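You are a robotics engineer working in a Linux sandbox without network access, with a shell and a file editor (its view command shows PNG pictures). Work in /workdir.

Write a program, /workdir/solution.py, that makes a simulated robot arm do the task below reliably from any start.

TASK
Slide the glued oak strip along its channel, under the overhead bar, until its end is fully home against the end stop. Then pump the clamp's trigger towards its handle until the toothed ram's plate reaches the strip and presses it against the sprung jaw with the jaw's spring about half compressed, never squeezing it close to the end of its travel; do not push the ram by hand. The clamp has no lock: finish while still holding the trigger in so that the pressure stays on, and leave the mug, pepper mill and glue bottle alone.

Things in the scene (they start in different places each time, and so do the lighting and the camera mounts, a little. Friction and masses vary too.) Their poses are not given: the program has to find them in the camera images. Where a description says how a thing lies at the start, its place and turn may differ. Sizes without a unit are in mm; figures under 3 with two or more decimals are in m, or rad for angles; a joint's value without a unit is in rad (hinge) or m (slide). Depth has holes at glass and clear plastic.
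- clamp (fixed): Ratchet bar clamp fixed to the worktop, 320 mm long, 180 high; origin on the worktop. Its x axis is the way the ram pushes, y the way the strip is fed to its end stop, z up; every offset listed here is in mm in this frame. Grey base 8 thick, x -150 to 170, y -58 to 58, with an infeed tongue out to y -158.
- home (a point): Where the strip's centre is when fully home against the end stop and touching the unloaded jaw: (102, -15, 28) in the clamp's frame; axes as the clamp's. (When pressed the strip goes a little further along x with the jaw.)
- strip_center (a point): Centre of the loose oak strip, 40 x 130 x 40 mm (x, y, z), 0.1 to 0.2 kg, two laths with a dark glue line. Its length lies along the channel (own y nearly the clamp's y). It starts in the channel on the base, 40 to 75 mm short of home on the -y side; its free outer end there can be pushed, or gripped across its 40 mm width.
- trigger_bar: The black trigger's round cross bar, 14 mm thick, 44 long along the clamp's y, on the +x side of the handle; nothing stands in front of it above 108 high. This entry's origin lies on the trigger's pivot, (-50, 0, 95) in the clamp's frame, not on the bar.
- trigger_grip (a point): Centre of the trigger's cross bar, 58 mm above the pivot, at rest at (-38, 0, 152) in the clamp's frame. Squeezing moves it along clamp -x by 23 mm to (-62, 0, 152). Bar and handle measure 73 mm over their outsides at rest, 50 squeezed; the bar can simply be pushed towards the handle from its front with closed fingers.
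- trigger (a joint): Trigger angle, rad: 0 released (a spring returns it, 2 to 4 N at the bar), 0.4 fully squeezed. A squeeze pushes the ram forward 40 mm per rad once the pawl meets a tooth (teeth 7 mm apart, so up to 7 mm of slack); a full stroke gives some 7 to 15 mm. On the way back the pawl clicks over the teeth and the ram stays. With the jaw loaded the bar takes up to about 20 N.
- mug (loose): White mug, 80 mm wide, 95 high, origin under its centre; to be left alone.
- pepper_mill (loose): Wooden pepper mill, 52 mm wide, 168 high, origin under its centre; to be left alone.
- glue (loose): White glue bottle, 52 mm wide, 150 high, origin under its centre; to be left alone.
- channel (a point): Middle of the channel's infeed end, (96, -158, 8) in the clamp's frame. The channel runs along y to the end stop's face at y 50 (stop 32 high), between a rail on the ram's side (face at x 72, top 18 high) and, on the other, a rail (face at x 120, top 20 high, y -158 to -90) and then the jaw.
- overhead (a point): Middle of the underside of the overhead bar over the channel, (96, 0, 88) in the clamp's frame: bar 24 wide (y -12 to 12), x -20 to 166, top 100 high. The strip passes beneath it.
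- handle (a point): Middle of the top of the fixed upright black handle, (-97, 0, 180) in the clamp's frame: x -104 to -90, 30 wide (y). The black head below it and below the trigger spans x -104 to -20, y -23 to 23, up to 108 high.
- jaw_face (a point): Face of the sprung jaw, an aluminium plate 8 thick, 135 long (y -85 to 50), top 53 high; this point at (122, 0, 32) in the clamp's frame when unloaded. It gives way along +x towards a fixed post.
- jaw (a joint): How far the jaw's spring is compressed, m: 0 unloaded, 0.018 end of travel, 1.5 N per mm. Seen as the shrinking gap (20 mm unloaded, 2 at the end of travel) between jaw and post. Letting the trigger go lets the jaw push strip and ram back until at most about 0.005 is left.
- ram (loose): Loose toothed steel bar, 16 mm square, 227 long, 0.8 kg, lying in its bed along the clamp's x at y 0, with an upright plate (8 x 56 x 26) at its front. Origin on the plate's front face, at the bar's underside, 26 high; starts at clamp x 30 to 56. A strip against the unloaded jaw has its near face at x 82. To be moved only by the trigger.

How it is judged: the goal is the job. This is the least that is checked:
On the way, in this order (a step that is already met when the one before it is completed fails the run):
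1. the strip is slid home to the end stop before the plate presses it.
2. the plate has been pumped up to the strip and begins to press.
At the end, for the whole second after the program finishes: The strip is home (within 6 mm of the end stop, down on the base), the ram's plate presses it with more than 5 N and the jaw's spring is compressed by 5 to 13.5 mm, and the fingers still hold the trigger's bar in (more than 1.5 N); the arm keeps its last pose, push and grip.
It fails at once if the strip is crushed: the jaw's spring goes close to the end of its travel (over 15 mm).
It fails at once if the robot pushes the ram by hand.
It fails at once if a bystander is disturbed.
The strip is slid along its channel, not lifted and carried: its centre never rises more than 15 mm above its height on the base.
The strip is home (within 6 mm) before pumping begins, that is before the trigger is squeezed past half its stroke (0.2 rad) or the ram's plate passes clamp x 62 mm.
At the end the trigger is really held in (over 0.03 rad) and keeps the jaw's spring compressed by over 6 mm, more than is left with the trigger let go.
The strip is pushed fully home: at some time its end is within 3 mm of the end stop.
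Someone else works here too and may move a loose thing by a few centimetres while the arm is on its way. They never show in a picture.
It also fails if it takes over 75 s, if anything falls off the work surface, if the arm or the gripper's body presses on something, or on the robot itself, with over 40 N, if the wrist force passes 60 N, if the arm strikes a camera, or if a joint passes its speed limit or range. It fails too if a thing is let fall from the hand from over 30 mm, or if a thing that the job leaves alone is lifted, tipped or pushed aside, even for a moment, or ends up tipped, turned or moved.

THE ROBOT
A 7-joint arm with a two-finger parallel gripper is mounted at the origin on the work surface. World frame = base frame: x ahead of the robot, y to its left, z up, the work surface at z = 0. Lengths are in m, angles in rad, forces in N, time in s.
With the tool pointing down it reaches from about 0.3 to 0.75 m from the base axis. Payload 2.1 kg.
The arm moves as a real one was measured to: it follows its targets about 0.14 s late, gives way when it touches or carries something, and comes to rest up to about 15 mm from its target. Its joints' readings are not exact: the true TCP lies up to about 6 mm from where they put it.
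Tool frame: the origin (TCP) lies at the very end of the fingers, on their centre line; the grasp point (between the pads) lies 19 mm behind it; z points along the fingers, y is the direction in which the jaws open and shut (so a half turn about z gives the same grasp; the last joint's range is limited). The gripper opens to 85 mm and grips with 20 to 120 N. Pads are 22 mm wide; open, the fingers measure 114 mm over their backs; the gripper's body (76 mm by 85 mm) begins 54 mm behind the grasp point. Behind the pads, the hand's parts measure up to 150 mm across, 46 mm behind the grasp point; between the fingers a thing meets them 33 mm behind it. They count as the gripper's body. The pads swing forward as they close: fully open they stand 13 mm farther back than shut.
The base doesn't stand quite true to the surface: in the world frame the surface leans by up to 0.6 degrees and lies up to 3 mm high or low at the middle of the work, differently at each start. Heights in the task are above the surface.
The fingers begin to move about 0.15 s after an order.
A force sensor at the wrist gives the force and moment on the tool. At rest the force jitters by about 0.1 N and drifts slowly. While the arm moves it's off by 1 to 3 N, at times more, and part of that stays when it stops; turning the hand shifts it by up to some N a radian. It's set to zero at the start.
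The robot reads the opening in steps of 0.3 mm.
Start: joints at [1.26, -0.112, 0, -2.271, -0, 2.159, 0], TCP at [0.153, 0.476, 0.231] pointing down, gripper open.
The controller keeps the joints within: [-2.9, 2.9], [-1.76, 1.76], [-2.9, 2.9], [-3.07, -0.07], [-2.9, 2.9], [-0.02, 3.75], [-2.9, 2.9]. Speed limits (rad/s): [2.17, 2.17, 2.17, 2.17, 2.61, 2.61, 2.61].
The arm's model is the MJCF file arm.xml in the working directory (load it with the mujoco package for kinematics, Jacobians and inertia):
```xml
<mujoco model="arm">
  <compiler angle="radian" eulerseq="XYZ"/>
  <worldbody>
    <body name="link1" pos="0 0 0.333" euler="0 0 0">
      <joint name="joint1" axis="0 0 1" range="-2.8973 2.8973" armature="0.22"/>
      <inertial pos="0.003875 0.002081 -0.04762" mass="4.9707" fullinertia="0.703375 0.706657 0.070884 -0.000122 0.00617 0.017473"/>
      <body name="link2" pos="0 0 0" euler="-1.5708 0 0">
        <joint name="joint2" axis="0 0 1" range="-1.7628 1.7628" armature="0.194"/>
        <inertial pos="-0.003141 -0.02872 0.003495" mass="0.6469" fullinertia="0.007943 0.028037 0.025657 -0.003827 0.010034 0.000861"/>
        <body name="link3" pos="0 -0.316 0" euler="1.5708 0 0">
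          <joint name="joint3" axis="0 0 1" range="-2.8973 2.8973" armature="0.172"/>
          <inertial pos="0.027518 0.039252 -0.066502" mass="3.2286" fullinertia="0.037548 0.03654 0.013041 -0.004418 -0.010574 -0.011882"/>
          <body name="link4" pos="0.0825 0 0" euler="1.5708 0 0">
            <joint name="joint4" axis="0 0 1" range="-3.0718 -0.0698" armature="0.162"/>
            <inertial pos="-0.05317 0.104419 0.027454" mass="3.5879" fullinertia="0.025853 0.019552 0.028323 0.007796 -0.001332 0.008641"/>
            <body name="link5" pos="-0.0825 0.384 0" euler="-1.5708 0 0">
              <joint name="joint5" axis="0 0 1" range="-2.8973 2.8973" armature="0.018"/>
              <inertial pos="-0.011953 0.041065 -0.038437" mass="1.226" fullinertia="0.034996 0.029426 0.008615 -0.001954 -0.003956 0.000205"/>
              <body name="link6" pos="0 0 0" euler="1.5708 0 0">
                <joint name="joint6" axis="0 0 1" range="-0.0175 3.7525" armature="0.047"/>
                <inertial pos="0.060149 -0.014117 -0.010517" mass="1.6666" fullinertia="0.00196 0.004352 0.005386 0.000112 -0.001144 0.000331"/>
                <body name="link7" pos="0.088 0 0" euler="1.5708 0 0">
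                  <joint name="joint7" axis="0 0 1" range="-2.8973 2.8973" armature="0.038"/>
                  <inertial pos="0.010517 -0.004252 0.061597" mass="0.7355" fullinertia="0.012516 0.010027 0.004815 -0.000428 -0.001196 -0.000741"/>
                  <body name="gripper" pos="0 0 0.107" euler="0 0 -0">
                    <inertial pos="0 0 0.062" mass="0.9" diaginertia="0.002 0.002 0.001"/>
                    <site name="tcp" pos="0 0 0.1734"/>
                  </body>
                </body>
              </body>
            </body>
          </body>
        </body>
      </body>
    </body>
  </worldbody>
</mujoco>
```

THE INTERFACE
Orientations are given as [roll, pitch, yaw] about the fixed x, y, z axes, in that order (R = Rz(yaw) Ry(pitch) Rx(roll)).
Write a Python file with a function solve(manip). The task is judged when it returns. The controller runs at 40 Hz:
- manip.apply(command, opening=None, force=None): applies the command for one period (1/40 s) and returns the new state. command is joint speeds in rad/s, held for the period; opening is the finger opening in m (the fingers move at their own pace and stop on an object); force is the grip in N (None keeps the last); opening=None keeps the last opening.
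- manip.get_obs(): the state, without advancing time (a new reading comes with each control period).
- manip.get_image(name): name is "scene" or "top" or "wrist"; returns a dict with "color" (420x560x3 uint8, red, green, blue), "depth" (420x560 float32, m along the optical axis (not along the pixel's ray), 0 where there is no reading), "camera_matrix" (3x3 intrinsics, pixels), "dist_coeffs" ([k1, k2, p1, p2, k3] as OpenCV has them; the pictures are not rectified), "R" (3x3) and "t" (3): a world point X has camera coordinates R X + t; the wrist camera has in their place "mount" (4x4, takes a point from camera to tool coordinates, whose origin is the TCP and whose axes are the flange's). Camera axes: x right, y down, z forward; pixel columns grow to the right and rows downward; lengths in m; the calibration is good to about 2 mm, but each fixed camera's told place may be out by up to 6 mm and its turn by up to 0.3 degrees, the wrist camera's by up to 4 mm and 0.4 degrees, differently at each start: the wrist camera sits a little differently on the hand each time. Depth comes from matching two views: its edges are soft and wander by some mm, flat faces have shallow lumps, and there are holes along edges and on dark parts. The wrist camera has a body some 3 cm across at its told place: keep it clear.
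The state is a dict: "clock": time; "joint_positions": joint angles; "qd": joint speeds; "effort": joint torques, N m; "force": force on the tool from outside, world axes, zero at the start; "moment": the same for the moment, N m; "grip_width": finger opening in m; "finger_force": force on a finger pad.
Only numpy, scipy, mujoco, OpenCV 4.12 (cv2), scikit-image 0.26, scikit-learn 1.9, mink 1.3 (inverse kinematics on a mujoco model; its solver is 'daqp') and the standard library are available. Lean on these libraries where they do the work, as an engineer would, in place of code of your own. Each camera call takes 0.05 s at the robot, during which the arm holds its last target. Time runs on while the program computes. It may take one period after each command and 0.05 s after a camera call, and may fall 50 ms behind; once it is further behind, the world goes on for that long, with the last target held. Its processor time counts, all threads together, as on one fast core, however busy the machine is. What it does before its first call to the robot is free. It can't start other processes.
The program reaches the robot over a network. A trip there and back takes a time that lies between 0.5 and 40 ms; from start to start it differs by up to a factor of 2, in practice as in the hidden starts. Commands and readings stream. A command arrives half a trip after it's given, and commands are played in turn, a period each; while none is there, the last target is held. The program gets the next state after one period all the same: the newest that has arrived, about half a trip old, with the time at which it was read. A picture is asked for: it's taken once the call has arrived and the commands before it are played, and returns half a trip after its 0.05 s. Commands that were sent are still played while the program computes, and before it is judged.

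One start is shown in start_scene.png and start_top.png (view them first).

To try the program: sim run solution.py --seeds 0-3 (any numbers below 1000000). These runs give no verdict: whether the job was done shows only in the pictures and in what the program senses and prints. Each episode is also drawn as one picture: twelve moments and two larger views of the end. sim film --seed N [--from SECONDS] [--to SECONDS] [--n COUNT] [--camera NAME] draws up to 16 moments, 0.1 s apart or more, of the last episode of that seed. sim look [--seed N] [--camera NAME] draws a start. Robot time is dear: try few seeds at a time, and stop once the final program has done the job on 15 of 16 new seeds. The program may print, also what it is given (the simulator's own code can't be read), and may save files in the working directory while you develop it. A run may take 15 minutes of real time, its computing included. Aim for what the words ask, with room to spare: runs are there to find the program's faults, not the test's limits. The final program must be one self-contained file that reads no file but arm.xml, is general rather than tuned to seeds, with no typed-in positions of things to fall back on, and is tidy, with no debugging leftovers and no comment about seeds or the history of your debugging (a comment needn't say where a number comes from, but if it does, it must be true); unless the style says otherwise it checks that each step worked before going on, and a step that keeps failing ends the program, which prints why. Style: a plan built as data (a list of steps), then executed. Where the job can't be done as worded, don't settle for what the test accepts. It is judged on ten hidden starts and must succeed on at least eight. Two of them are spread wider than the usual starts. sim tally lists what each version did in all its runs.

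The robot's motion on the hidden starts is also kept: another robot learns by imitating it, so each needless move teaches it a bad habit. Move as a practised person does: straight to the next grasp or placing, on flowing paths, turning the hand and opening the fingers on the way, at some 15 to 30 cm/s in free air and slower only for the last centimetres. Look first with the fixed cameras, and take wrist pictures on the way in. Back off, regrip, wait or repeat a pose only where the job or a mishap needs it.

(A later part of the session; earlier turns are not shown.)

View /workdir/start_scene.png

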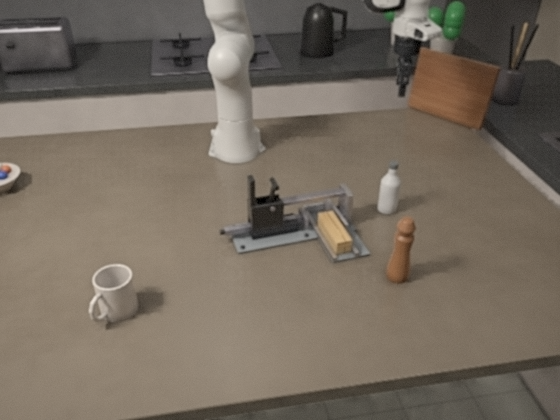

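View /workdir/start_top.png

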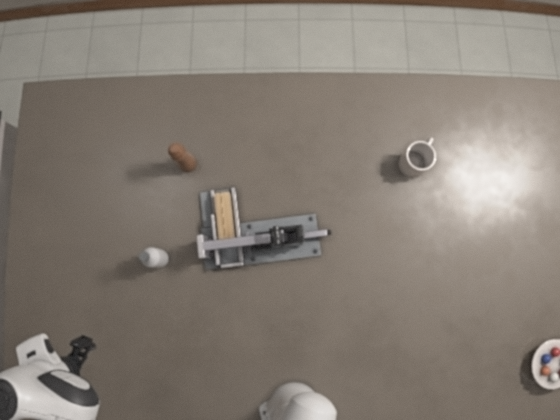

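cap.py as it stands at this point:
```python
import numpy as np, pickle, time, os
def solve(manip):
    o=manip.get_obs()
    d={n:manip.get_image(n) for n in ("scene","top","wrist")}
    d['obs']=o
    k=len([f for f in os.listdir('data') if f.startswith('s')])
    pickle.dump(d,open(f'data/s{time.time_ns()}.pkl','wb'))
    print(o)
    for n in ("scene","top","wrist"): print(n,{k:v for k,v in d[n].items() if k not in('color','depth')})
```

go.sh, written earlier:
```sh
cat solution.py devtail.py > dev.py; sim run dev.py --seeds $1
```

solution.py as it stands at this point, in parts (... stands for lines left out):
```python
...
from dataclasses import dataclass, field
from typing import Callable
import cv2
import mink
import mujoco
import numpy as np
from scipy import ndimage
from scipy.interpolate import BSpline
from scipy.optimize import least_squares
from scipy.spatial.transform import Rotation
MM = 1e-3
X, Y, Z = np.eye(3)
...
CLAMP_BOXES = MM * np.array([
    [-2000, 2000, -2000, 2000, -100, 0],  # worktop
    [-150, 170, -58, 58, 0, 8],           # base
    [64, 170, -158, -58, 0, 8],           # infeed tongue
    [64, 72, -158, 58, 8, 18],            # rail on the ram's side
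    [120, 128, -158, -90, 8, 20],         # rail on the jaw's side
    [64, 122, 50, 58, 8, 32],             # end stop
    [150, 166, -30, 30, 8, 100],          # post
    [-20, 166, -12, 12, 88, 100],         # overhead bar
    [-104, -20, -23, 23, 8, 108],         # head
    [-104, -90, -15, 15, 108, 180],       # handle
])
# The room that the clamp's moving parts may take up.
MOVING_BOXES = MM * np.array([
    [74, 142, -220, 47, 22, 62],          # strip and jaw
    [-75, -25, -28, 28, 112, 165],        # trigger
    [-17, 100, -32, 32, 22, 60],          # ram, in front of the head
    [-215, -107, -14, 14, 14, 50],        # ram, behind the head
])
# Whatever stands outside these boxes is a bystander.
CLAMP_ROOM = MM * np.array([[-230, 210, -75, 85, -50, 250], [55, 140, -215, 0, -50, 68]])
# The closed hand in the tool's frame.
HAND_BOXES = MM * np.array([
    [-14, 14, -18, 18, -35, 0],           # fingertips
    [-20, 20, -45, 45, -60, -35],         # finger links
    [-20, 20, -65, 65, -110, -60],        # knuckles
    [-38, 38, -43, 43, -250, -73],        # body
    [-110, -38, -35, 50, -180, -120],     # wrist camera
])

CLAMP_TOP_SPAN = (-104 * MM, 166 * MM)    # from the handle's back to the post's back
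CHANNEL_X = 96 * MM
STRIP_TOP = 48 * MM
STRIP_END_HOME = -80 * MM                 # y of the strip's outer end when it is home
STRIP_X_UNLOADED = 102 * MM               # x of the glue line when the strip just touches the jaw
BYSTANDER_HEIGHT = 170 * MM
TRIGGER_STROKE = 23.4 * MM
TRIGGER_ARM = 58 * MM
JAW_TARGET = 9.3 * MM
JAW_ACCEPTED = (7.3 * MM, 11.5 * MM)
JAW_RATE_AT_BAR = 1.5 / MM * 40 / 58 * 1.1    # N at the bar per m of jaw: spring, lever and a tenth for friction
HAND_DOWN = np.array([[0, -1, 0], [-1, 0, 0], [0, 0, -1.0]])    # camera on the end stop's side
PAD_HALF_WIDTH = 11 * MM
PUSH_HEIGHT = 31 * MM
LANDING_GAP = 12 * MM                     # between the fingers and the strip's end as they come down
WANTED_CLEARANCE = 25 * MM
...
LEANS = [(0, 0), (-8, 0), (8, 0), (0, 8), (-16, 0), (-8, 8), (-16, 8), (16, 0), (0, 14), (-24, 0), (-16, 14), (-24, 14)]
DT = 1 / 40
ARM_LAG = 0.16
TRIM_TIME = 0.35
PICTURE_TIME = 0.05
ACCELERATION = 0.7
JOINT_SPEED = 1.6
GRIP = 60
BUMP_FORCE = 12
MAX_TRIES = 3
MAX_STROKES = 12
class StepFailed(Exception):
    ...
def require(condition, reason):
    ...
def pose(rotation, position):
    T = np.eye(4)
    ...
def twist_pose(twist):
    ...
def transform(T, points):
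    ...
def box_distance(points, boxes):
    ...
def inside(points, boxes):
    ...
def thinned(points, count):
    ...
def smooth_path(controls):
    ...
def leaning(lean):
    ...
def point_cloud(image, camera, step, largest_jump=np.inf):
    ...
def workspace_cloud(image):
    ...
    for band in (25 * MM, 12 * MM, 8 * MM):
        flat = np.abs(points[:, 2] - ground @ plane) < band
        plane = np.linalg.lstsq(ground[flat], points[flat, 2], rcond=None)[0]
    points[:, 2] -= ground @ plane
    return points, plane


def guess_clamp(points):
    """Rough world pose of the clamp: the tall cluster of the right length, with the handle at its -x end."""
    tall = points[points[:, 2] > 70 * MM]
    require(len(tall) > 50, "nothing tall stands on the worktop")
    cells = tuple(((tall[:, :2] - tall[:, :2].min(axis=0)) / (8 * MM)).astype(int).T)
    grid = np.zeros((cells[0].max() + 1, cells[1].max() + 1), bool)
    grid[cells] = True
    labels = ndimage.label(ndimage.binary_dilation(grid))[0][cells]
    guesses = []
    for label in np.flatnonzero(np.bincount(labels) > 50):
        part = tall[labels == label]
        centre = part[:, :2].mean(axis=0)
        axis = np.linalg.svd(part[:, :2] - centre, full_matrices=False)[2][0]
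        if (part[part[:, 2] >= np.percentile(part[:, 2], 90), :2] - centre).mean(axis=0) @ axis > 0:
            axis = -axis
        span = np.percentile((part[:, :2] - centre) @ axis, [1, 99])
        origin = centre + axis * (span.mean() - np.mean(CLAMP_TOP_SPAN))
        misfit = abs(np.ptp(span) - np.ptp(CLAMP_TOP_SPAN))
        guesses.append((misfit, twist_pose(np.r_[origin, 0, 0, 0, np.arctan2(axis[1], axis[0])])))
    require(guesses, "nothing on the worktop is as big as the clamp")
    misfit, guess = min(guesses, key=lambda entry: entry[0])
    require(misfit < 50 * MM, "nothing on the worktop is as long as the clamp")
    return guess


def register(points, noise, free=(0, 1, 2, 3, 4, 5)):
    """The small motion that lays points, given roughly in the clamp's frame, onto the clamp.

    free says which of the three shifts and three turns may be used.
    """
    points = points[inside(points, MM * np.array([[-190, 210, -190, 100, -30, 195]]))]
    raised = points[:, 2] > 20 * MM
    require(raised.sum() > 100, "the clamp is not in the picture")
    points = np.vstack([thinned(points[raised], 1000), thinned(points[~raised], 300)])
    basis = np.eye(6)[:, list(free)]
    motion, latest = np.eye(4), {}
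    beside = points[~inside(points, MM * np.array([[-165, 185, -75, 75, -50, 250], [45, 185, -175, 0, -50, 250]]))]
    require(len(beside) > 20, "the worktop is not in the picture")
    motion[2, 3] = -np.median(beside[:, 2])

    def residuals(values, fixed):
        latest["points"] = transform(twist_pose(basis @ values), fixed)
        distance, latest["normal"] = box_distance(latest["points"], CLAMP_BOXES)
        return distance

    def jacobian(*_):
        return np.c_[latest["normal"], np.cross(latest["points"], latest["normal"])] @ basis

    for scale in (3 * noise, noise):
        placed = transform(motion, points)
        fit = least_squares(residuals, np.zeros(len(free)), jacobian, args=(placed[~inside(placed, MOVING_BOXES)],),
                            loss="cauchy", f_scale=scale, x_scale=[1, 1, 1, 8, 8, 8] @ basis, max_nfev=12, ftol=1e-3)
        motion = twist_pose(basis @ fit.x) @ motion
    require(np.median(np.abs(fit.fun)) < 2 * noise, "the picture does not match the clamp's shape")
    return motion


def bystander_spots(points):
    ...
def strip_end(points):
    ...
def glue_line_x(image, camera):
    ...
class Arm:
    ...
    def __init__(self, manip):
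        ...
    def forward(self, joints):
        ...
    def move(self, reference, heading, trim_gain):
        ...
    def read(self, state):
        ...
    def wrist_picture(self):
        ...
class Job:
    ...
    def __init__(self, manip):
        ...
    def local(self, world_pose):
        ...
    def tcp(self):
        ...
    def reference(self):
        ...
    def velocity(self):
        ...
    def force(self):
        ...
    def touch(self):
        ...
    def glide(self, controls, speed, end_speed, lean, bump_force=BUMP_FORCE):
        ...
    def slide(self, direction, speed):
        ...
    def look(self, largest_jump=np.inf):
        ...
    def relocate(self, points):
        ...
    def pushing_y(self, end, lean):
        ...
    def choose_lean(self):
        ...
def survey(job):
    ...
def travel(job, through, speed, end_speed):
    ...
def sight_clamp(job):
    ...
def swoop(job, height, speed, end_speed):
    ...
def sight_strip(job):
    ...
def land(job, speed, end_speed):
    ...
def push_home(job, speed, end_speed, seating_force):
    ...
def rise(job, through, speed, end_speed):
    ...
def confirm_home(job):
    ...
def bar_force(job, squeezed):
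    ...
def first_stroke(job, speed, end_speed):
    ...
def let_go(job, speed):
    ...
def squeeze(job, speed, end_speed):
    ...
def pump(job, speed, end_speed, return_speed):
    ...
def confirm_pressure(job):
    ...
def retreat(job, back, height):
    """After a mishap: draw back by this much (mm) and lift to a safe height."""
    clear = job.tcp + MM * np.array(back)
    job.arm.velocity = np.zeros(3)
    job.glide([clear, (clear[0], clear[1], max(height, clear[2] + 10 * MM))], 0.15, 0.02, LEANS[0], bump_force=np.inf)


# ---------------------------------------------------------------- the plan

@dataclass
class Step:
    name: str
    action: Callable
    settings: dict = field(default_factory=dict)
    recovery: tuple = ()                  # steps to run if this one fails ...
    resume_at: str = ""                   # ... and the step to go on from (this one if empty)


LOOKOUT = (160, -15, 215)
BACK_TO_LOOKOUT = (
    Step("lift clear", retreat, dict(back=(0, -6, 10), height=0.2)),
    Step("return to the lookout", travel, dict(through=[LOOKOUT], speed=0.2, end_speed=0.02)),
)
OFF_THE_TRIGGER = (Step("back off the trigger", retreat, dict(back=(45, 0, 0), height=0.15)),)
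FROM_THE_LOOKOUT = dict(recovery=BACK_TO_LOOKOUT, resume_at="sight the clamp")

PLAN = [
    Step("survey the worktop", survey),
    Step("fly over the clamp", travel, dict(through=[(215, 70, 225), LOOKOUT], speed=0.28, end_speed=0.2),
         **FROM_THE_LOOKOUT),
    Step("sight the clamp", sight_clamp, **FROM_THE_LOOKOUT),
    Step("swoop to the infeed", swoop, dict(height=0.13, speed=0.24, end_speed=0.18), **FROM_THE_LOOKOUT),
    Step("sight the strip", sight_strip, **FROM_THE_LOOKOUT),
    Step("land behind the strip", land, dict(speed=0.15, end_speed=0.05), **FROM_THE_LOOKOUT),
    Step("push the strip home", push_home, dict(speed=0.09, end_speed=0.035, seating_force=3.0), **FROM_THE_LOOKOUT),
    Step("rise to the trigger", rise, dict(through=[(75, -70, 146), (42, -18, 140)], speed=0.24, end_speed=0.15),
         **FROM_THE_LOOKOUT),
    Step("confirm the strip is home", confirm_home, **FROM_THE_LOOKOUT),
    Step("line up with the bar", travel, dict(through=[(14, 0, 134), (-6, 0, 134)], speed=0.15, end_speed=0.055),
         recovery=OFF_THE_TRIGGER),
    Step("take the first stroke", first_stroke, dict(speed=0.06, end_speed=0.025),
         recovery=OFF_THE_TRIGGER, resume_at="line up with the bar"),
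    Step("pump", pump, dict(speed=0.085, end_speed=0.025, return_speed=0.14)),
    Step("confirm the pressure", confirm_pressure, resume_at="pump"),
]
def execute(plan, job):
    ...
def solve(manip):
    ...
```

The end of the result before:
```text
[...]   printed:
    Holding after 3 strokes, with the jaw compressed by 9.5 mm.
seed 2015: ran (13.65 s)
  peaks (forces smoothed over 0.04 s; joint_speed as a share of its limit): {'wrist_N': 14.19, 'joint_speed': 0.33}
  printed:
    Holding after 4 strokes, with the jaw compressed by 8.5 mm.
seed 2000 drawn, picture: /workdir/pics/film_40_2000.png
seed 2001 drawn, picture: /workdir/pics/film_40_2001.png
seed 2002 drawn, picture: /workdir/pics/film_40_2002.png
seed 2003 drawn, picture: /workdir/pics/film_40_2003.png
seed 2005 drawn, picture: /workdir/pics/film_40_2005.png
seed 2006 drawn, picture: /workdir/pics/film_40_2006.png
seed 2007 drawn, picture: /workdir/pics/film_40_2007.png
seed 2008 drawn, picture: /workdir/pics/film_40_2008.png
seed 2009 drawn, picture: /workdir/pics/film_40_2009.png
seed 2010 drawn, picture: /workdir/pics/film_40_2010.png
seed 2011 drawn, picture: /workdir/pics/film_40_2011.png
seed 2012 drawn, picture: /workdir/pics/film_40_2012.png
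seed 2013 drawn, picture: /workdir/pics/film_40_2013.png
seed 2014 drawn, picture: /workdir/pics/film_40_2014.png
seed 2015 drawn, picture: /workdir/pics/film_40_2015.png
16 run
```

```bash
cd /workdir; sim run cap.py --seeds 2004 >/dev/null; cat > v11.py <<'E'
import pickle,glob,cv2,numpy as np
import solution as S
from solution import *
np.set_printoptions(precision=1,suppress=True,linewidth=200)
ls=S.least_squares
def w(*a,**k):
    f=ls(*a,**k);print('   fit',f.x*1e3,'med %.1f'%(np.median(abs(f.fun))*1e3),len(f.fun),f.nfev);return f
S.least_squares=w
fs=sorted(glob.glob('data/s*.pkl'))
for f in fs[:2]+fs[-1:]:
    d=pickle.load(open(f,'rb'));top,a=workspace_cloud(d['top']);sc,b=workspace_cloud(d['scene']);print(a*1e3,b*1e3)
    G=guess_clamp(top);print(G[:3,3]*1e3,np.degrees(np.arctan2(G[1,0],G[0,0])))
    for P in(top,sc,np.vstack([top,sc])):
        try: register(transform(np.linalg.inv(G),P),.004,(0,1,5))
        except StepFailed as e: print(e)
r=[]
for P in(top,sc):
    im=np.zeros((420,560,3),np.uint8);col=cv2.applyColorMap(np.clip((P[:,2]+.01)/.19*255,0,255).astype(np.uint8)[:,None],cv2.COLORMAP_TURBO)[:,0]
    for i in np.argsort(P[:,2]): cv2.circle(im,(int((.45-P[i,1])*620),int((.85-P[i,0])*620)),1,col[i].tolist(),-1)
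    r.append(im)
cv2.imwrite('a.png',np.vstack([np.hstack([d['top']['color'],d['scene']['color']])[...,::-1],np.hstack(r)]))
E
python v11.py
```

View /workdir/a.png

```text
[-10.3   4.4  -3.6] [-7.2  2.1  2.1]
[509.7 117.9   0. ] 101.70066727101994
   fit [ -0.8   2.3 -22.9] med 2.7 716 6
   fit [ 0.2 -0.4 -3.3] med 2.7 721 3
   fit [ 10.    4.2 -38.4] med 2.6 960 4
   fit [ 0.8  1.2 14.6] med 2.4 934 4
   fit [  7.5   3.9 -36.1] med 2.9 910 4
   fit [1.8 0.5 3.2] med 2.7 901 4
[ 9.  -0.3 -2.6] [ 11.2   0.5 -10.6]
[503.4 -99.4   0. ] 91.48815431258436
   fit [ 0.1  0.1 -2.2] med 3.5 806 2
   fit [ 0.  -0.2  1.9] med 3.5 808 2
   fit [ -0.5   0.9 -43. ] med 9.2 1173 4
   fit [-0.9  0.4 -3.4] med 9.1 1172 3
the picture does not match the clamp's shape
   fit [  0.6   1.2 -31.6] med 4.6 973 4
   fit [-0.2  0.2  0.1] med 4.6 982 2
[-1.9  3.6  3.9] [ 1.1 -0.6 -7.8]
[ 509.1 -159.6    0. ] 93.21855791133456
   fit [ 1.1  0.8 -8.4] med 8.9 959 3
   fit [ 0.3  0.7 -9.6] med 9.0 959 3
the picture does not match the clamp's shape
   fit [ -1.4  -2.1 -26.1] med 9.1 1258 3
   fit [-0.4  0.3  0.6] med 9.1 1258 2
the picture does not match the clamp's shape
   fit [ 0.  -0.4 -5.1] med 10.3 1223 2
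   fit [-0.  -0.1 -3.4] med 10.4 1223 2
the picture does not match the clamp's shape
```

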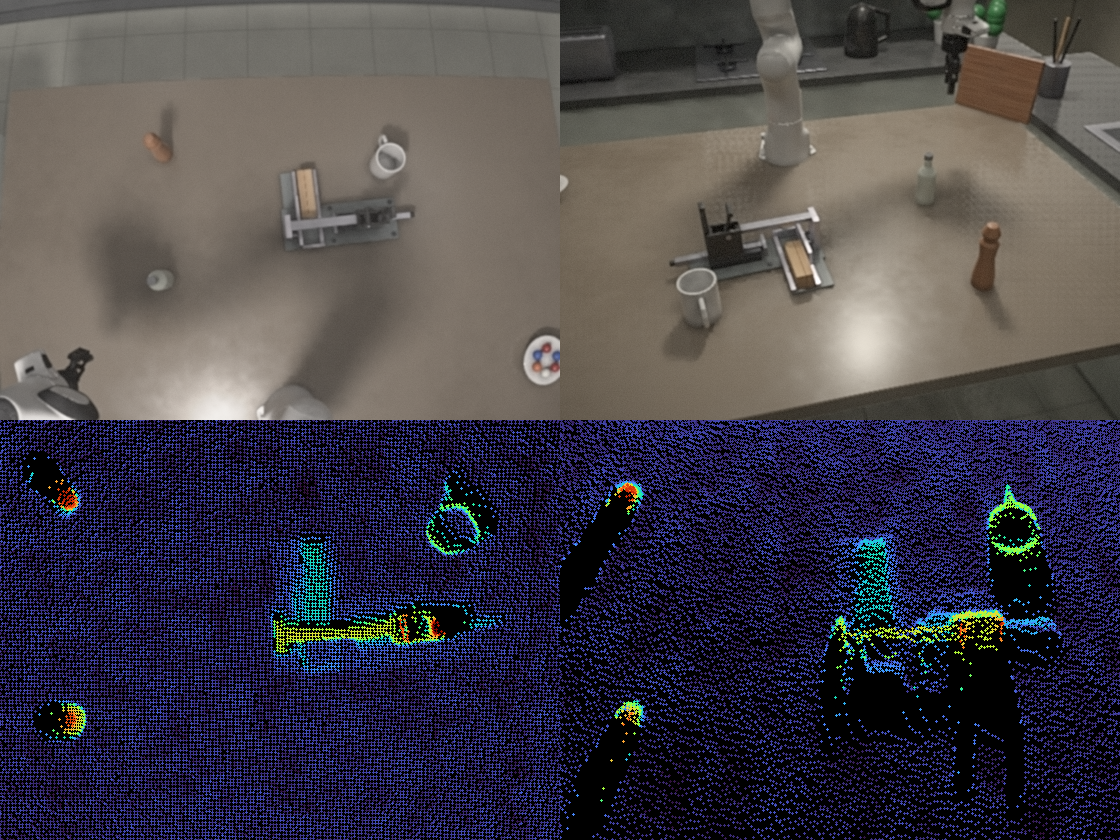

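```bash
cd /workdir; cp solution.py old.py; python - <<'E'
s=open('solution.py').read()
def rep(a,b):
    global s
    assert s.count(a)==1,a
    s=s.replace(a,b)
a=s.index('def guess_clamp');b=s.index('def register')
s=s[:a]+'''def guess_clamp(points):
    """Rough world pose of the clamp: the best match of its landmarks to the heights seen from above."""
    cell, half = 7 * MM, 27
    corner = points[:, :2].min(axis=0) - half * cell
    cells = np.round((points[:, :2] - corner) / cell).astype(int)
    seen = np.zeros((*(cells.max(axis=0) + half + 1), len(LANDMARKS)), np.float32)
    for layer, (*_, low, high) in enumerate(LANDMARKS):
        seen[(*cells[(points[:, 2] > low) & (points[:, 2] < high)].T, layer)] = 1
    u, v = cell * np.mgrid[-half:half + 1, -half:half + 1][..., None]
    matches = []
    for yaw in np.radians(np.arange(0, 360, 6)):
        x, y = u * np.cos(yaw) + v * np.sin(yaw), v * np.cos(yaw) - u * np.sin(yaw)
        template = (x > LANDMARKS[:, 0]) & (x < LANDMARKS[:, 1]) & (y > LANDMARKS[:, 2]) & (y < LANDMARKS[:, 3])
        template = template / template.sum(axis=(0, 1)) / len(LANDMARKS)
        _, score, _, (column, row) = cv2.minMaxLoc(cv2.matchTemplate(seen, template.astype(np.float32), cv2.TM_CCORR))
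        matches.append((score, *(corner + cell * (np.array([row, column]) + half)), yaw))
    score, x, y, yaw = max(matches)
    require(score > 0.55, "nothing on the worktop looks like the clamp")
    return twist_pose(np.array([x, y, 0, 0, 0, yaw]))


'''+s[b:]
rep('''# Whatever stands outside''','''# Patches by which the clamp is known from above: x from, x to, y from, y to, and the heights seen there.
LANDMARKS = MM * np.array([
    [-20, 166, -12, 12, 80, 118],         # overhead bar
    [-104, -90, -15, 15, 140, 195],       # handle
    [78, 114, -115, -35, 34, 62],         # strip
    [-90, 50, -90, -45, -20, 22],         # open ground beside the head
])
# Whatever stands outside''')
rep("CLAMP_TOP_SPAN = (-104 * MM, 166 * MM)    # from the handle's back to the post's back\n","")
rep('''    raised = points[:, 2] > 20 * MM
    require(raised.sum() > 100, "the clamp is not in the picture")
    points = np.vstack([thinned(points[raised], 1000), thinned(points[~raised], 300)])
''','''    raised = thinned(points[points[:, 2] > 20 * MM], 1500)
    raised = raised[box_distance(raised, CLAMP_BOXES[1:])[0] < 25 * MM]
    require(len(raised) > 100, "the clamp is not in the picture")
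    points = np.vstack([raised, thinned(points[points[:, 2] <= 20 * MM], 300)])
''')
open('solution.py','w').write(s)
E
cat > t2.py <<'E'
import pickle,glob,cv2,time,numpy as np
import solution as S, old
from solution import *
np.set_printoptions(precision=1,suppress=True,linewidth=200)
rng=np.random.default_rng(0)
sc_=[];oq=S.require
def rq(c,r):
    import sys
    if 'looks like' in r: sc_.append(sys._getframe(1).f_locals['score'])
    oq(c,r)
S.require=rq
def fit(top,sc):
    G=guess_clamp(top);return G@np.linalg.inv(register(transform(np.linalg.inv(G),np.vstack([top,sc])),.004,(0,1,5))),G
e=lambda A,B:np.r_[(np.linalg.inv(A)@B)[:2,3]*1e3,np.degrees(np.arctan2(*(np.linalg.inv(A)@B)[[1,0],0]))]
for f in sorted(glob.glob('data/[sr]*.pkl')):
    d=pickle.load(open(f,'rb'));K=None
    if isinstance(d,tuple): K=d[0];pics=d[2];d={'top':pics[0]['im'],'scene':pics[1]['im']}
    top,_=workspace_cloud(d['top']);sc,_=workspace_cloud(d['scene']);t=time.process_time();C,G=fit(top,sc);t=time.process_time()-t;s0=sc_[-1]
    worst=np.zeros(3)
    for c,r,h in(((200,0),26,150),((-110,-105),40,95),((-60,105),40,95),((20,-90),26,168),((200,-70),26,168)):
        a=rng.uniform(0,6.3,500);B=transform(C,np.c_[c[0]+r*np.cos(a),c[1]+r*np.sin(a),rng.uniform(0,h,500)]*1e-3)
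        cut=lambda P:np.vstack([P[np.linalg.norm(P[:,:2]-transform(C,np.r_[c,0]*1e-3)[:2],axis=1)>r*1e-3],B])
        worst=np.maximum(worst,abs(e(C,fit(cut(top),cut(sc))[0])))
    out=''
    if K is not None:
        out=f'vs wrist {e(K,C)}'
        m=mujoco.MjModel.from_xml_path('arm.xml');dd=mujoco.MjData(m)
        for p in pics:
            if p['tag'] in('sight the clamp','confirm the strip is home'):
                dd.qpos[:]=p['before']['joint_positions'];mujoco.mj_kinematics(m,dd);T=pose(dd.site_xmat[0].reshape(3,3),dd.site_xpos[0])
                it=point_cloud(p['im'],p['im']['mount'],3);it=it[~inside(it, MM * np.array([[-50, 50, -90, 90, -200, 10]]))];P=transform(np.linalg.inv(p['K'])@T,it)
                out+=f" {(register(P,.0015)-old.register(P,.0015))[:3,3]*1e3}"
    print('%.2f %.2f %.3fs'%(s0,min(sc_[-5:]),t),'guess',e(C,G),'clutter',worst,out)
E
OMP_NUM_THREADS=1 python t2.py
```

```text
0.90 0.87 0.331s guess [-6.  -3.2  0.3] clutter [9.1 0.5 0.4] vs wrist [-2.2  3.6  0.8] [-0.4  0.  -0. ] [-0. -0.  0.]
0.88 0.85 0.340s guess [-6.6  0.4  1.2] clutter [9.6 0.5 0.8] vs wrist [-2.9  2.1  0.1] [0.2 0.  0.1] [ 0.1 -0.1  0. ]
0.97 0.92 0.380s guess [  5.6 -10.4   0.8] clutter [9.8 3.3 2.6] vs wrist [ 0.4  5.3 -1.3] [0.1 0.1 0.1] [ 0. -0.  0.]
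0.99 0.94 0.371s guess [ 3.3 -8.2  0.7] clutter [10.   2.5  2.1] vs wrist [ 2.9  7.  -1. ] [0.2 0.  0. ] [-0. -0. -0.]
0.92 0.89 0.365s guess [-2.   3.6 -2.1] clutter [9.9 0.4 0.7] vs wrist [0.4 6.7 0.9] [ 0.3 -0.   0. ] [-0.1  0.1  0.1] [-0.  -0.1  0.1]
0.92 0.89 0.443s guess [-2.   3.6 -2.1] clutter [9.  0.6 0.5] vs wrist [0.7 6.8 0.9] [ 0.3 -0.   0. ] [-0.2 -0.   0. ]
0.91 0.88 0.433s guess [8.5 0.3 0.4] clutter [10.5  1.4  1.4] vs wrist [1.  4.2 1.4] [ 0.1  0.  -0. ] [-0.1 -0.   0. ]
0.86 0.83 0.349s guess [ 5.4  1.7 -3.3] clutter [10.6  3.7  2.8] vs wrist [-2.   9.7  0.4] [0.5 0.  0. ] [ 0.2 -0.   0. ]
0.95 0.92 0.421s guess [ 1.5  2.3 -1.4] clutter [10.6  1.1  1.1] vs wrist [-5.7 -0.3  0.3] [ 0.2 -0.   0.1] [-0. -0.  0.]
0.86 0.84 0.457s guess [12.   0.4 -1.4] clutter [10.2  1.5  1.1] 
0.94 0.91 0.474s guess [-2.2 -1.  -3.3] clutter [9.8 2.2 2. ] 
0.88 0.84 0.469s guess [ 1.4 -3.4 -0.4] clutter [10.2  2.7  2.2] 
0.89 0.86 0.451s guess [3.6 1.1 1.2] clutter [10.   1.3  1.3] 
0.89 0.85 0.365s guess [ 1.7 -0.9 -0.7] clutter [9.6 0.3 0.6] 
0.90 0.86 0.443s guess [ 2.9 -2.2 -0.8] clutter [9.6 1.2 1. ] 
0.88 0.85 0.324s guess [-0.  -0.4 -3. ] clutter [10.3  0.9  0.5] 
0.83 0.79 0.312s guess [-1.7 -3.7  1.9] clutter [10.1  0.5  0.7] 
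0.88 0.85 0.307s guess [ 2.4  2.5 -3.9] clutter [8.7 0.9 0.9]
```

```bash
cd /workdir; sim run solution.py --seeds 2004 | grep -v drawn; sim run solution.py --seeds 3000-3015 | grep -v 'printed:'
```

```text
seed 2004: ran (14.22 s, 0.13 s of it while the program computed)
  peaks (forces smoothed over 0.04 s; joint_speed as a share of its limit): {'wrist_N': 14.52, 'joint_speed': 0.34}
  printed:
    Holding after 4 strokes, with the jaw compressed by 9.0 mm.
1 run
seed 3000: ran (12.44 s, 0.35 s of it while the program computed)
  peaks (forces smoothed over 0.04 s; joint_speed as a share of its limit): {'wrist_N': 16.04, 'joint_speed': 0.36}
    Holding after 3 strokes, with the jaw compressed by 9.7 mm.
seed 3001: ran (13.44 s, 0.28 s of it while the program computed)
  peaks (forces smoothed over 0.04 s; joint_speed as a share of its limit): {'wrist_N': 14.96, 'joint_speed': 0.34}
    Holding after 4 strokes, with the jaw compressed by 9.0 mm.
seed 3002: ran (13.2 s, 0.26 s of it while the program computed)
  peaks (forces smoothed over 0.04 s; joint_speed as a share of its limit): {'wrist_N': 15.84, 'joint_speed': 0.35}
    Holding after 4 strokes, with the jaw compressed by 8.2 mm.
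seed 3003: ran (12.86 s, 0.17 s of it while the program computed)
  peaks (forces smoothed over 0.04 s; joint_speed as a share of its limit): {'wrist_N': 17.49, 'joint_speed': 0.34}
    Holding after 4 strokes, with the jaw compressed by 9.0 mm.
seed 3004: ran (13.27 s, 0.2 s of it while the program computed)
  peaks (forces smoothed over 0.04 s; joint_speed as a share of its limit): {'wrist_N': 15.8, 'joint_speed': 0.34}
    Holding after 4 strokes, with the jaw compressed by 9.2 mm.
seed 3005: ran (11.23 s, 0.29 s of it while the program computed)
  peaks (forces smoothed over 0.04 s; joint_speed as a share of its limit): {'wrist_N': 19.0, 'joint_speed': 0.36}
    Holding after 3 strokes, with the jaw compressed by 8.2 mm.
seed 3006: ran (14.95 s, 0.21 s of it while the program computed)
  peaks (forces smoothed over 0.04 s; joint_speed as a share of its limit): {'wrist_N': 15.28, 'joint_speed': 0.33}
    Holding after 5 strokes, with the jaw compressed by 8.7 mm.
seed 3007: ran (11.07 s, 0.2 s of it while the program computed)
  peaks (forces smoothed over 0.04 s; joint_speed as a share of its limit): {'wrist_N': 16.41, 'joint_speed': 0.33}
    Holding after 3 strokes, with the jaw compressed by 9.2 mm.
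seed 3008: ran (11.52 s, 0.35 s of it while the program computed)
  peaks (forces smoothed over 0.04 s; joint_speed as a share of its limit): {'wrist_N': 14.79, 'joint_speed': 0.34}
    Holding after 3 strokes, with the jaw compressed by 9.5 mm.
seed 3009: ran (13.72 s, 0.14 s of it while the program computed)
  peaks (forces smoothed over 0.04 s; joint_speed as a share of its limit): {'wrist_N': 14.27, 'joint_speed': 0.32}
    Holding after 4 strokes, with the jaw compressed by 9.5 mm.
seed 3010: ran (11.91 s, 0.32 s of it while the program computed)
  peaks (forces smoothed over 0.04 s; joint_speed as a share of its limit): {'wrist_N': 17.8, 'joint_speed': 0.35}
    Holding after 3 strokes, with the jaw compressed by 9.0 mm.
seed 3011: ran (11.9 s, 0.33 s of it while the program computed)
  peaks (forces smoothed over 0.04 s; joint_speed as a share of its limit): {'wrist_N': 15.54, 'joint_speed': 0.32}
    Holding after 3 strokes, with the jaw compressed by 8.7 mm.
seed 3012: ran (12.77 s, 0.26 s of it while the program computed)
  peaks (forces smoothed over 0.04 s; joint_speed as a share of its limit): {'wrist_N': 13.51, 'joint_speed': 0.32}
    Holding after 3 strokes, with the jaw compressed by 9.7 mm.
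seed 3013: ran (13.61 s, 0.22 s of it while the program computed)
  peaks (forces smoothed over 0.04 s; joint_speed as a share of its limit): {'wrist_N': 14.84, 'joint_speed': 0.32}
    Holding after 4 strokes, with the jaw compressed by 8.0 mm.
seed 3014: ran (12.47 s, 0.28 s of it while the program computed)
  peaks (forces smoothed over 0.04 s; joint_speed as a share of its limit): {'wrist_N': 13.77, 'joint_speed': 0.38}
    Holding after 3 strokes, with the jaw compressed by 8.7 mm.
seed 3015: ran (14.97 s, 0.23 s of it while the program computed)
  peaks (forces smoothed over 0.04 s; joint_speed as a share of its limit): {'wrist_N': 16.55, 'joint_speed': 0.33}
    Holding after 5 strokes, with the jaw compressed by 8.2 mm.
seed 3000 drawn, picture: /workdir/pics/film_58_3000.png
seed 3001 drawn, picture: /workdir/pics/film_58_3001.png
seed 3002 drawn, picture: /workdir/pics/film_58_3002.png
seed 3003 drawn, picture: /workdir/pics/film_58_3003.png
seed 3004 drawn, picture: /workdir/pics/film_58_3004.png
seed 3005 drawn, picture: /workdir/pics/film_58_3005.png
seed 3006 drawn, picture: /workdir/pics/film_58_3006.png
seed 3007 drawn, picture: /workdir/pics/film_58_3007.png
seed 3008 drawn, picture: /workdir/pics/film_58_3008.png
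seed 3009 drawn, picture: /workdir/pics/film_58_3009.png
seed 3010 drawn, picture: /workdir/pics/film_58_3010.png
seed 3011 drawn, picture: /workdir/pics/film_58_3011.png
seed 3012 drawn, picture: /workdir/pics/film_58_3012.png
seed 3013 drawn, picture: /workdir/pics/film_58_3013.png
seed 3014 drawn, picture: /workdir/pics/film_58_3014.png
seed 3015 drawn, picture: /workdir/pics/film_58_3015.png
16 run
```

```bash
cd /workdir; python - <<'E'
import cv2,numpy as np
A=[];B=[]
for s in range(3000,3016):
    im=cv2.imread(f'pics/film_58_{s}.png');A.append(cv2.resize(im[675:,:600],(450,338)))
    a,b=im[:225,:300],im[450:675,900:]
    o=np.dstack([cv2.cvtColor(a,6),cv2.cvtColor(b,6),cv2.cvtColor(b,6)]);B.append(cv2.resize(o,(450,338)))
g=lambda L:np.vstack([np.hstack(L[i:i+4]) for i in range(0,16,4)])
cv2.imwrite('a.png',g(A));cv2.imwrite('b.png',g(B))
E
sim tally | tail -15; grep -n -i "seed\|debug" solution.py; awk 'length>125' solution.py; mkdir -p dev; mv cap.py v*.py t1.py t2.py per.py ex.py plot.py old.py inj.py dev*.py go.sh top.png scene.png wrist.png data dev/
```

View /workdir/a.png

View /workdir/b.png

```text
version 1, cap.py: 9 runs, on seeds 0-7,2004; peak wrist force 0 N, highest fall 0 mm, largest shift of a thing to be left alone 0 mm
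version 2, ex.py: 1 runs, on seeds 1; peak wrist force 19 N, highest fall 1 mm, largest shift of a thing to be left alone 0 mm
version 3, dev.py: 3 runs, on seeds 0-2; peak wrist force 28 N, highest fall 0 mm, largest shift of a thing to be left alone 0 mm
version 4, dev.py: 3 runs, on seeds 1-3; peak wrist force 19 N, highest fall 0 mm, largest shift of a thing to be left alone 0 mm
version 5, dev.py: 8 runs, on seeds 100-107; peak wrist force 19 N, highest fall 0 mm, largest shift of a thing to be left alone 0 mm
version 6, dev2.py: 1 runs, on seeds 104; peak wrist force 17 N, highest fall 0 mm, largest shift of a thing to be left alone 0 mm
version 7, solution.py: 16 runs, on seeds 2000-2015; peak wrist force 18 N, highest fall 0 mm, largest shift of a thing to be left alone 0 mm
version 8, solution.py as it stands: 17 runs, on seeds 2004,3000-3015; peak wrist force 19 N, highest fall 0 mm, largest shift of a thing to be left alone 0 mm
```

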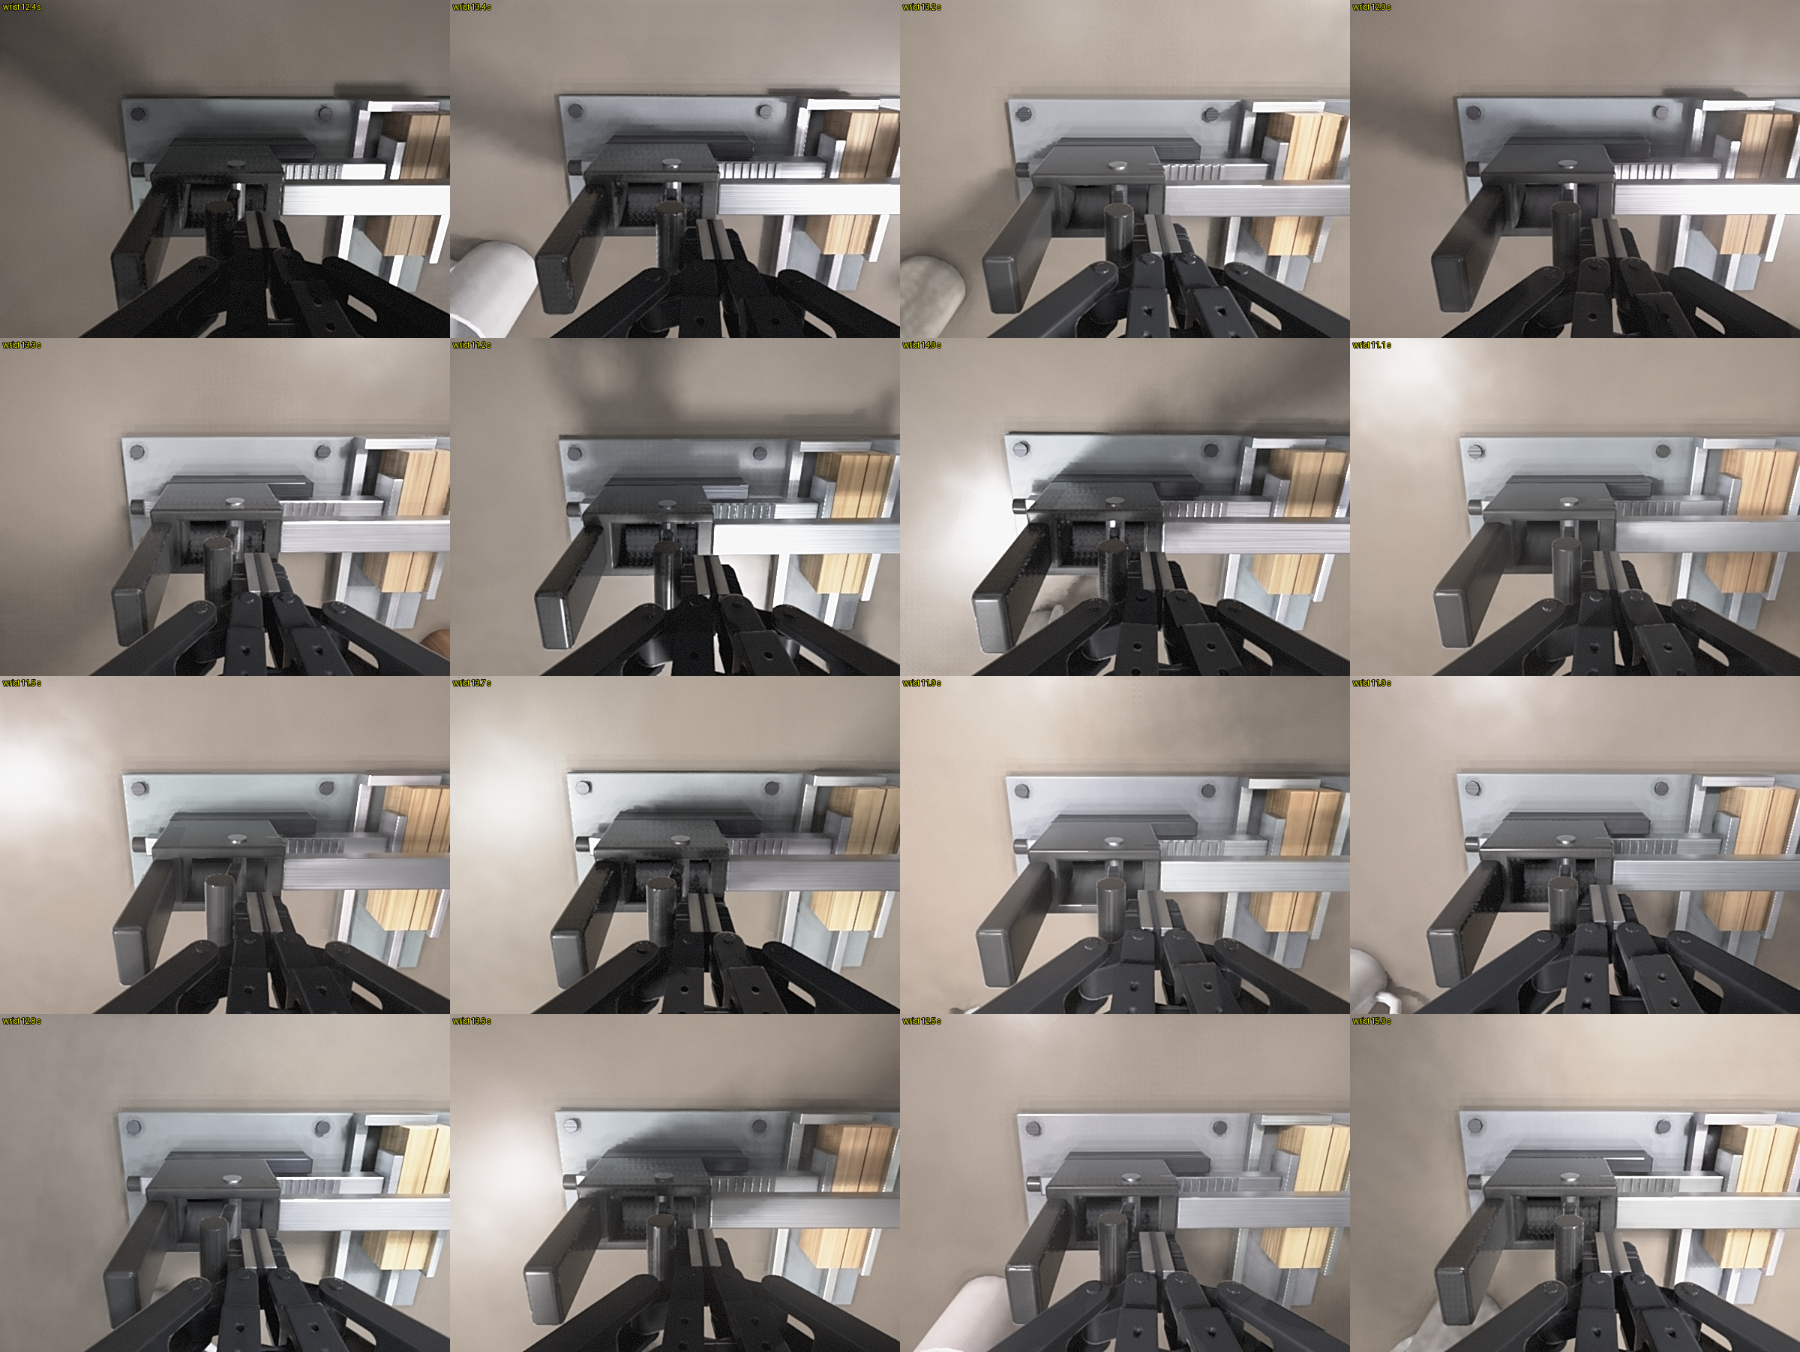

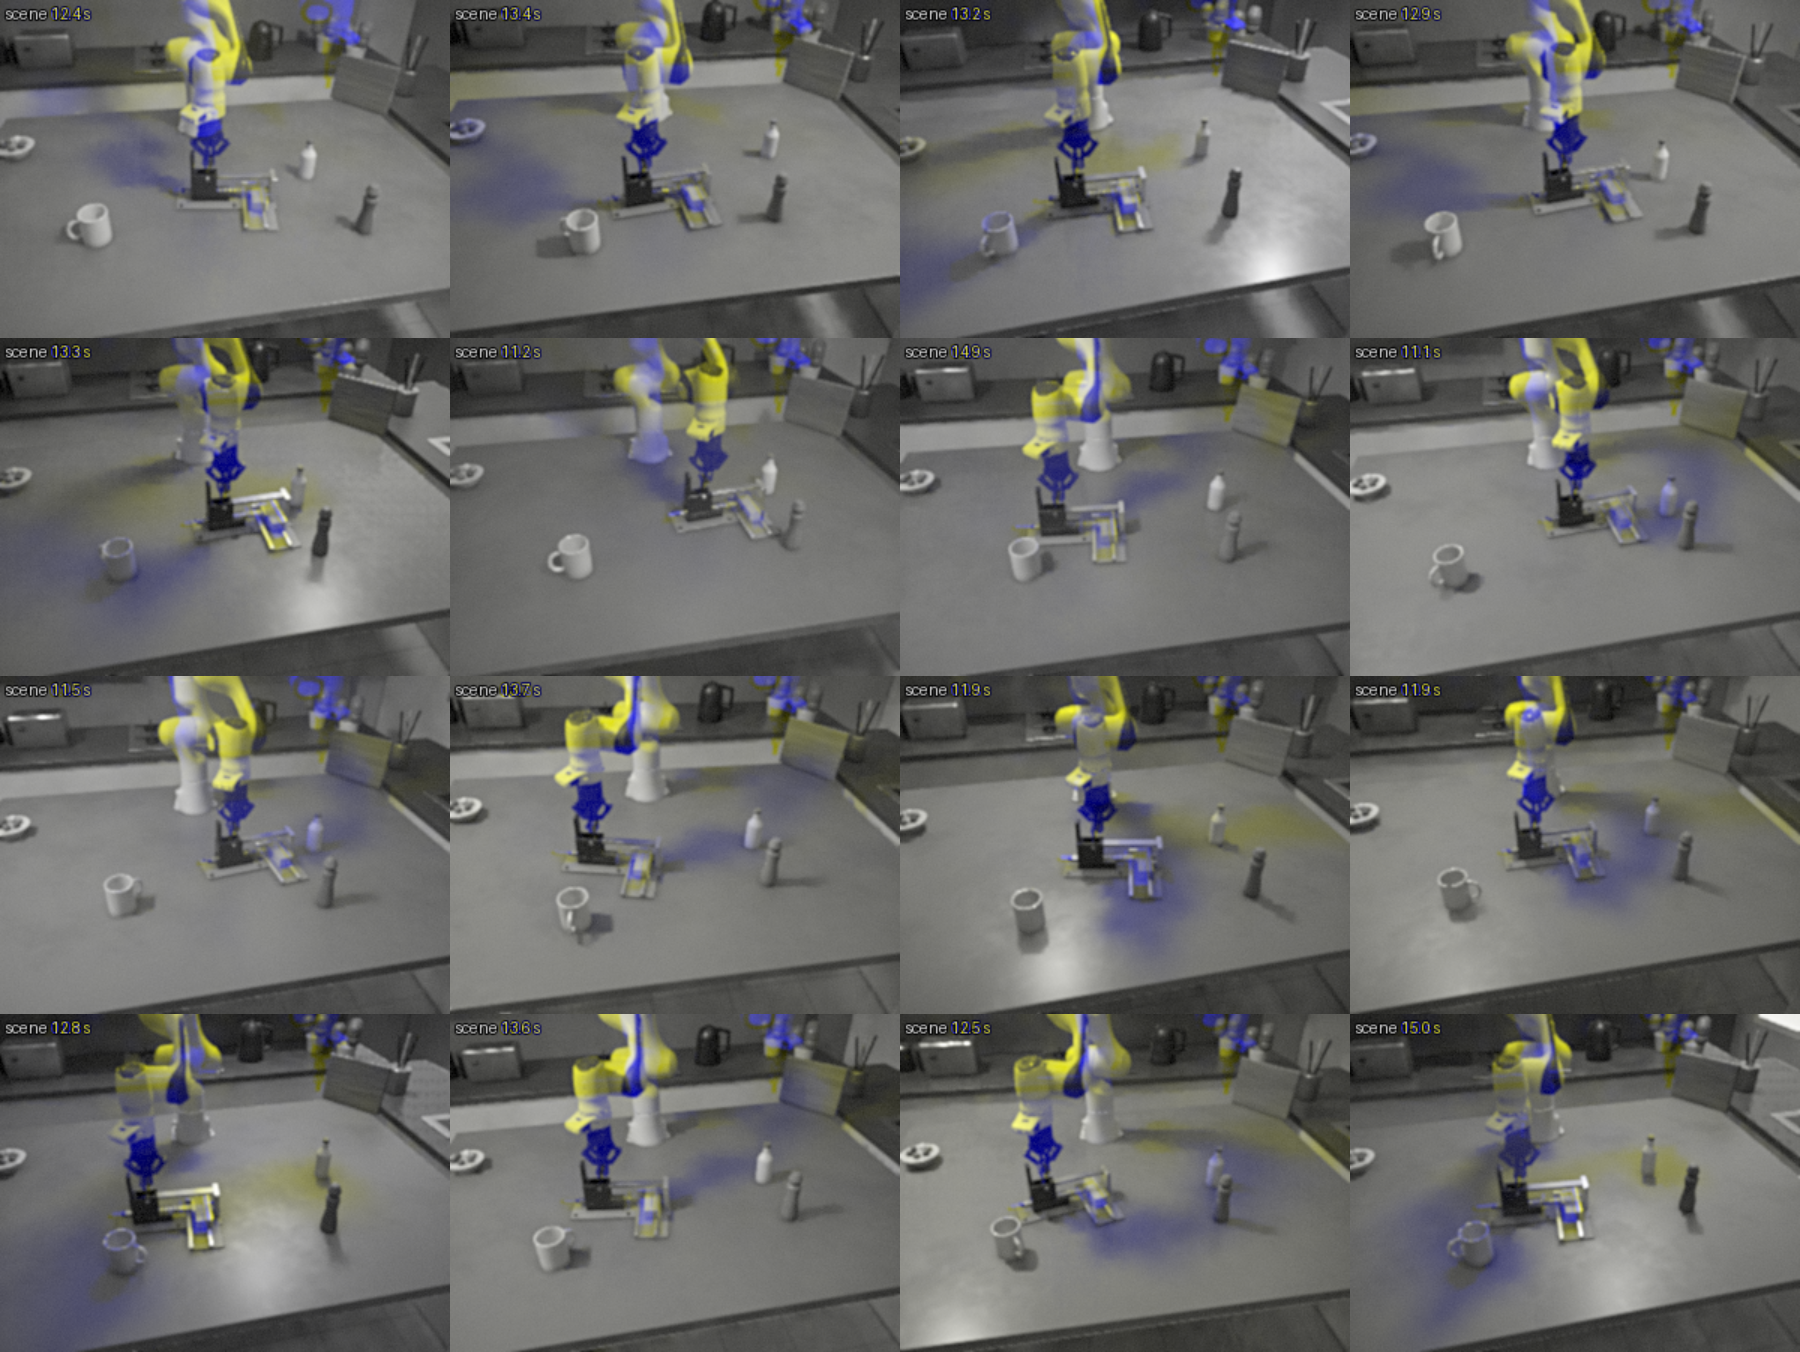

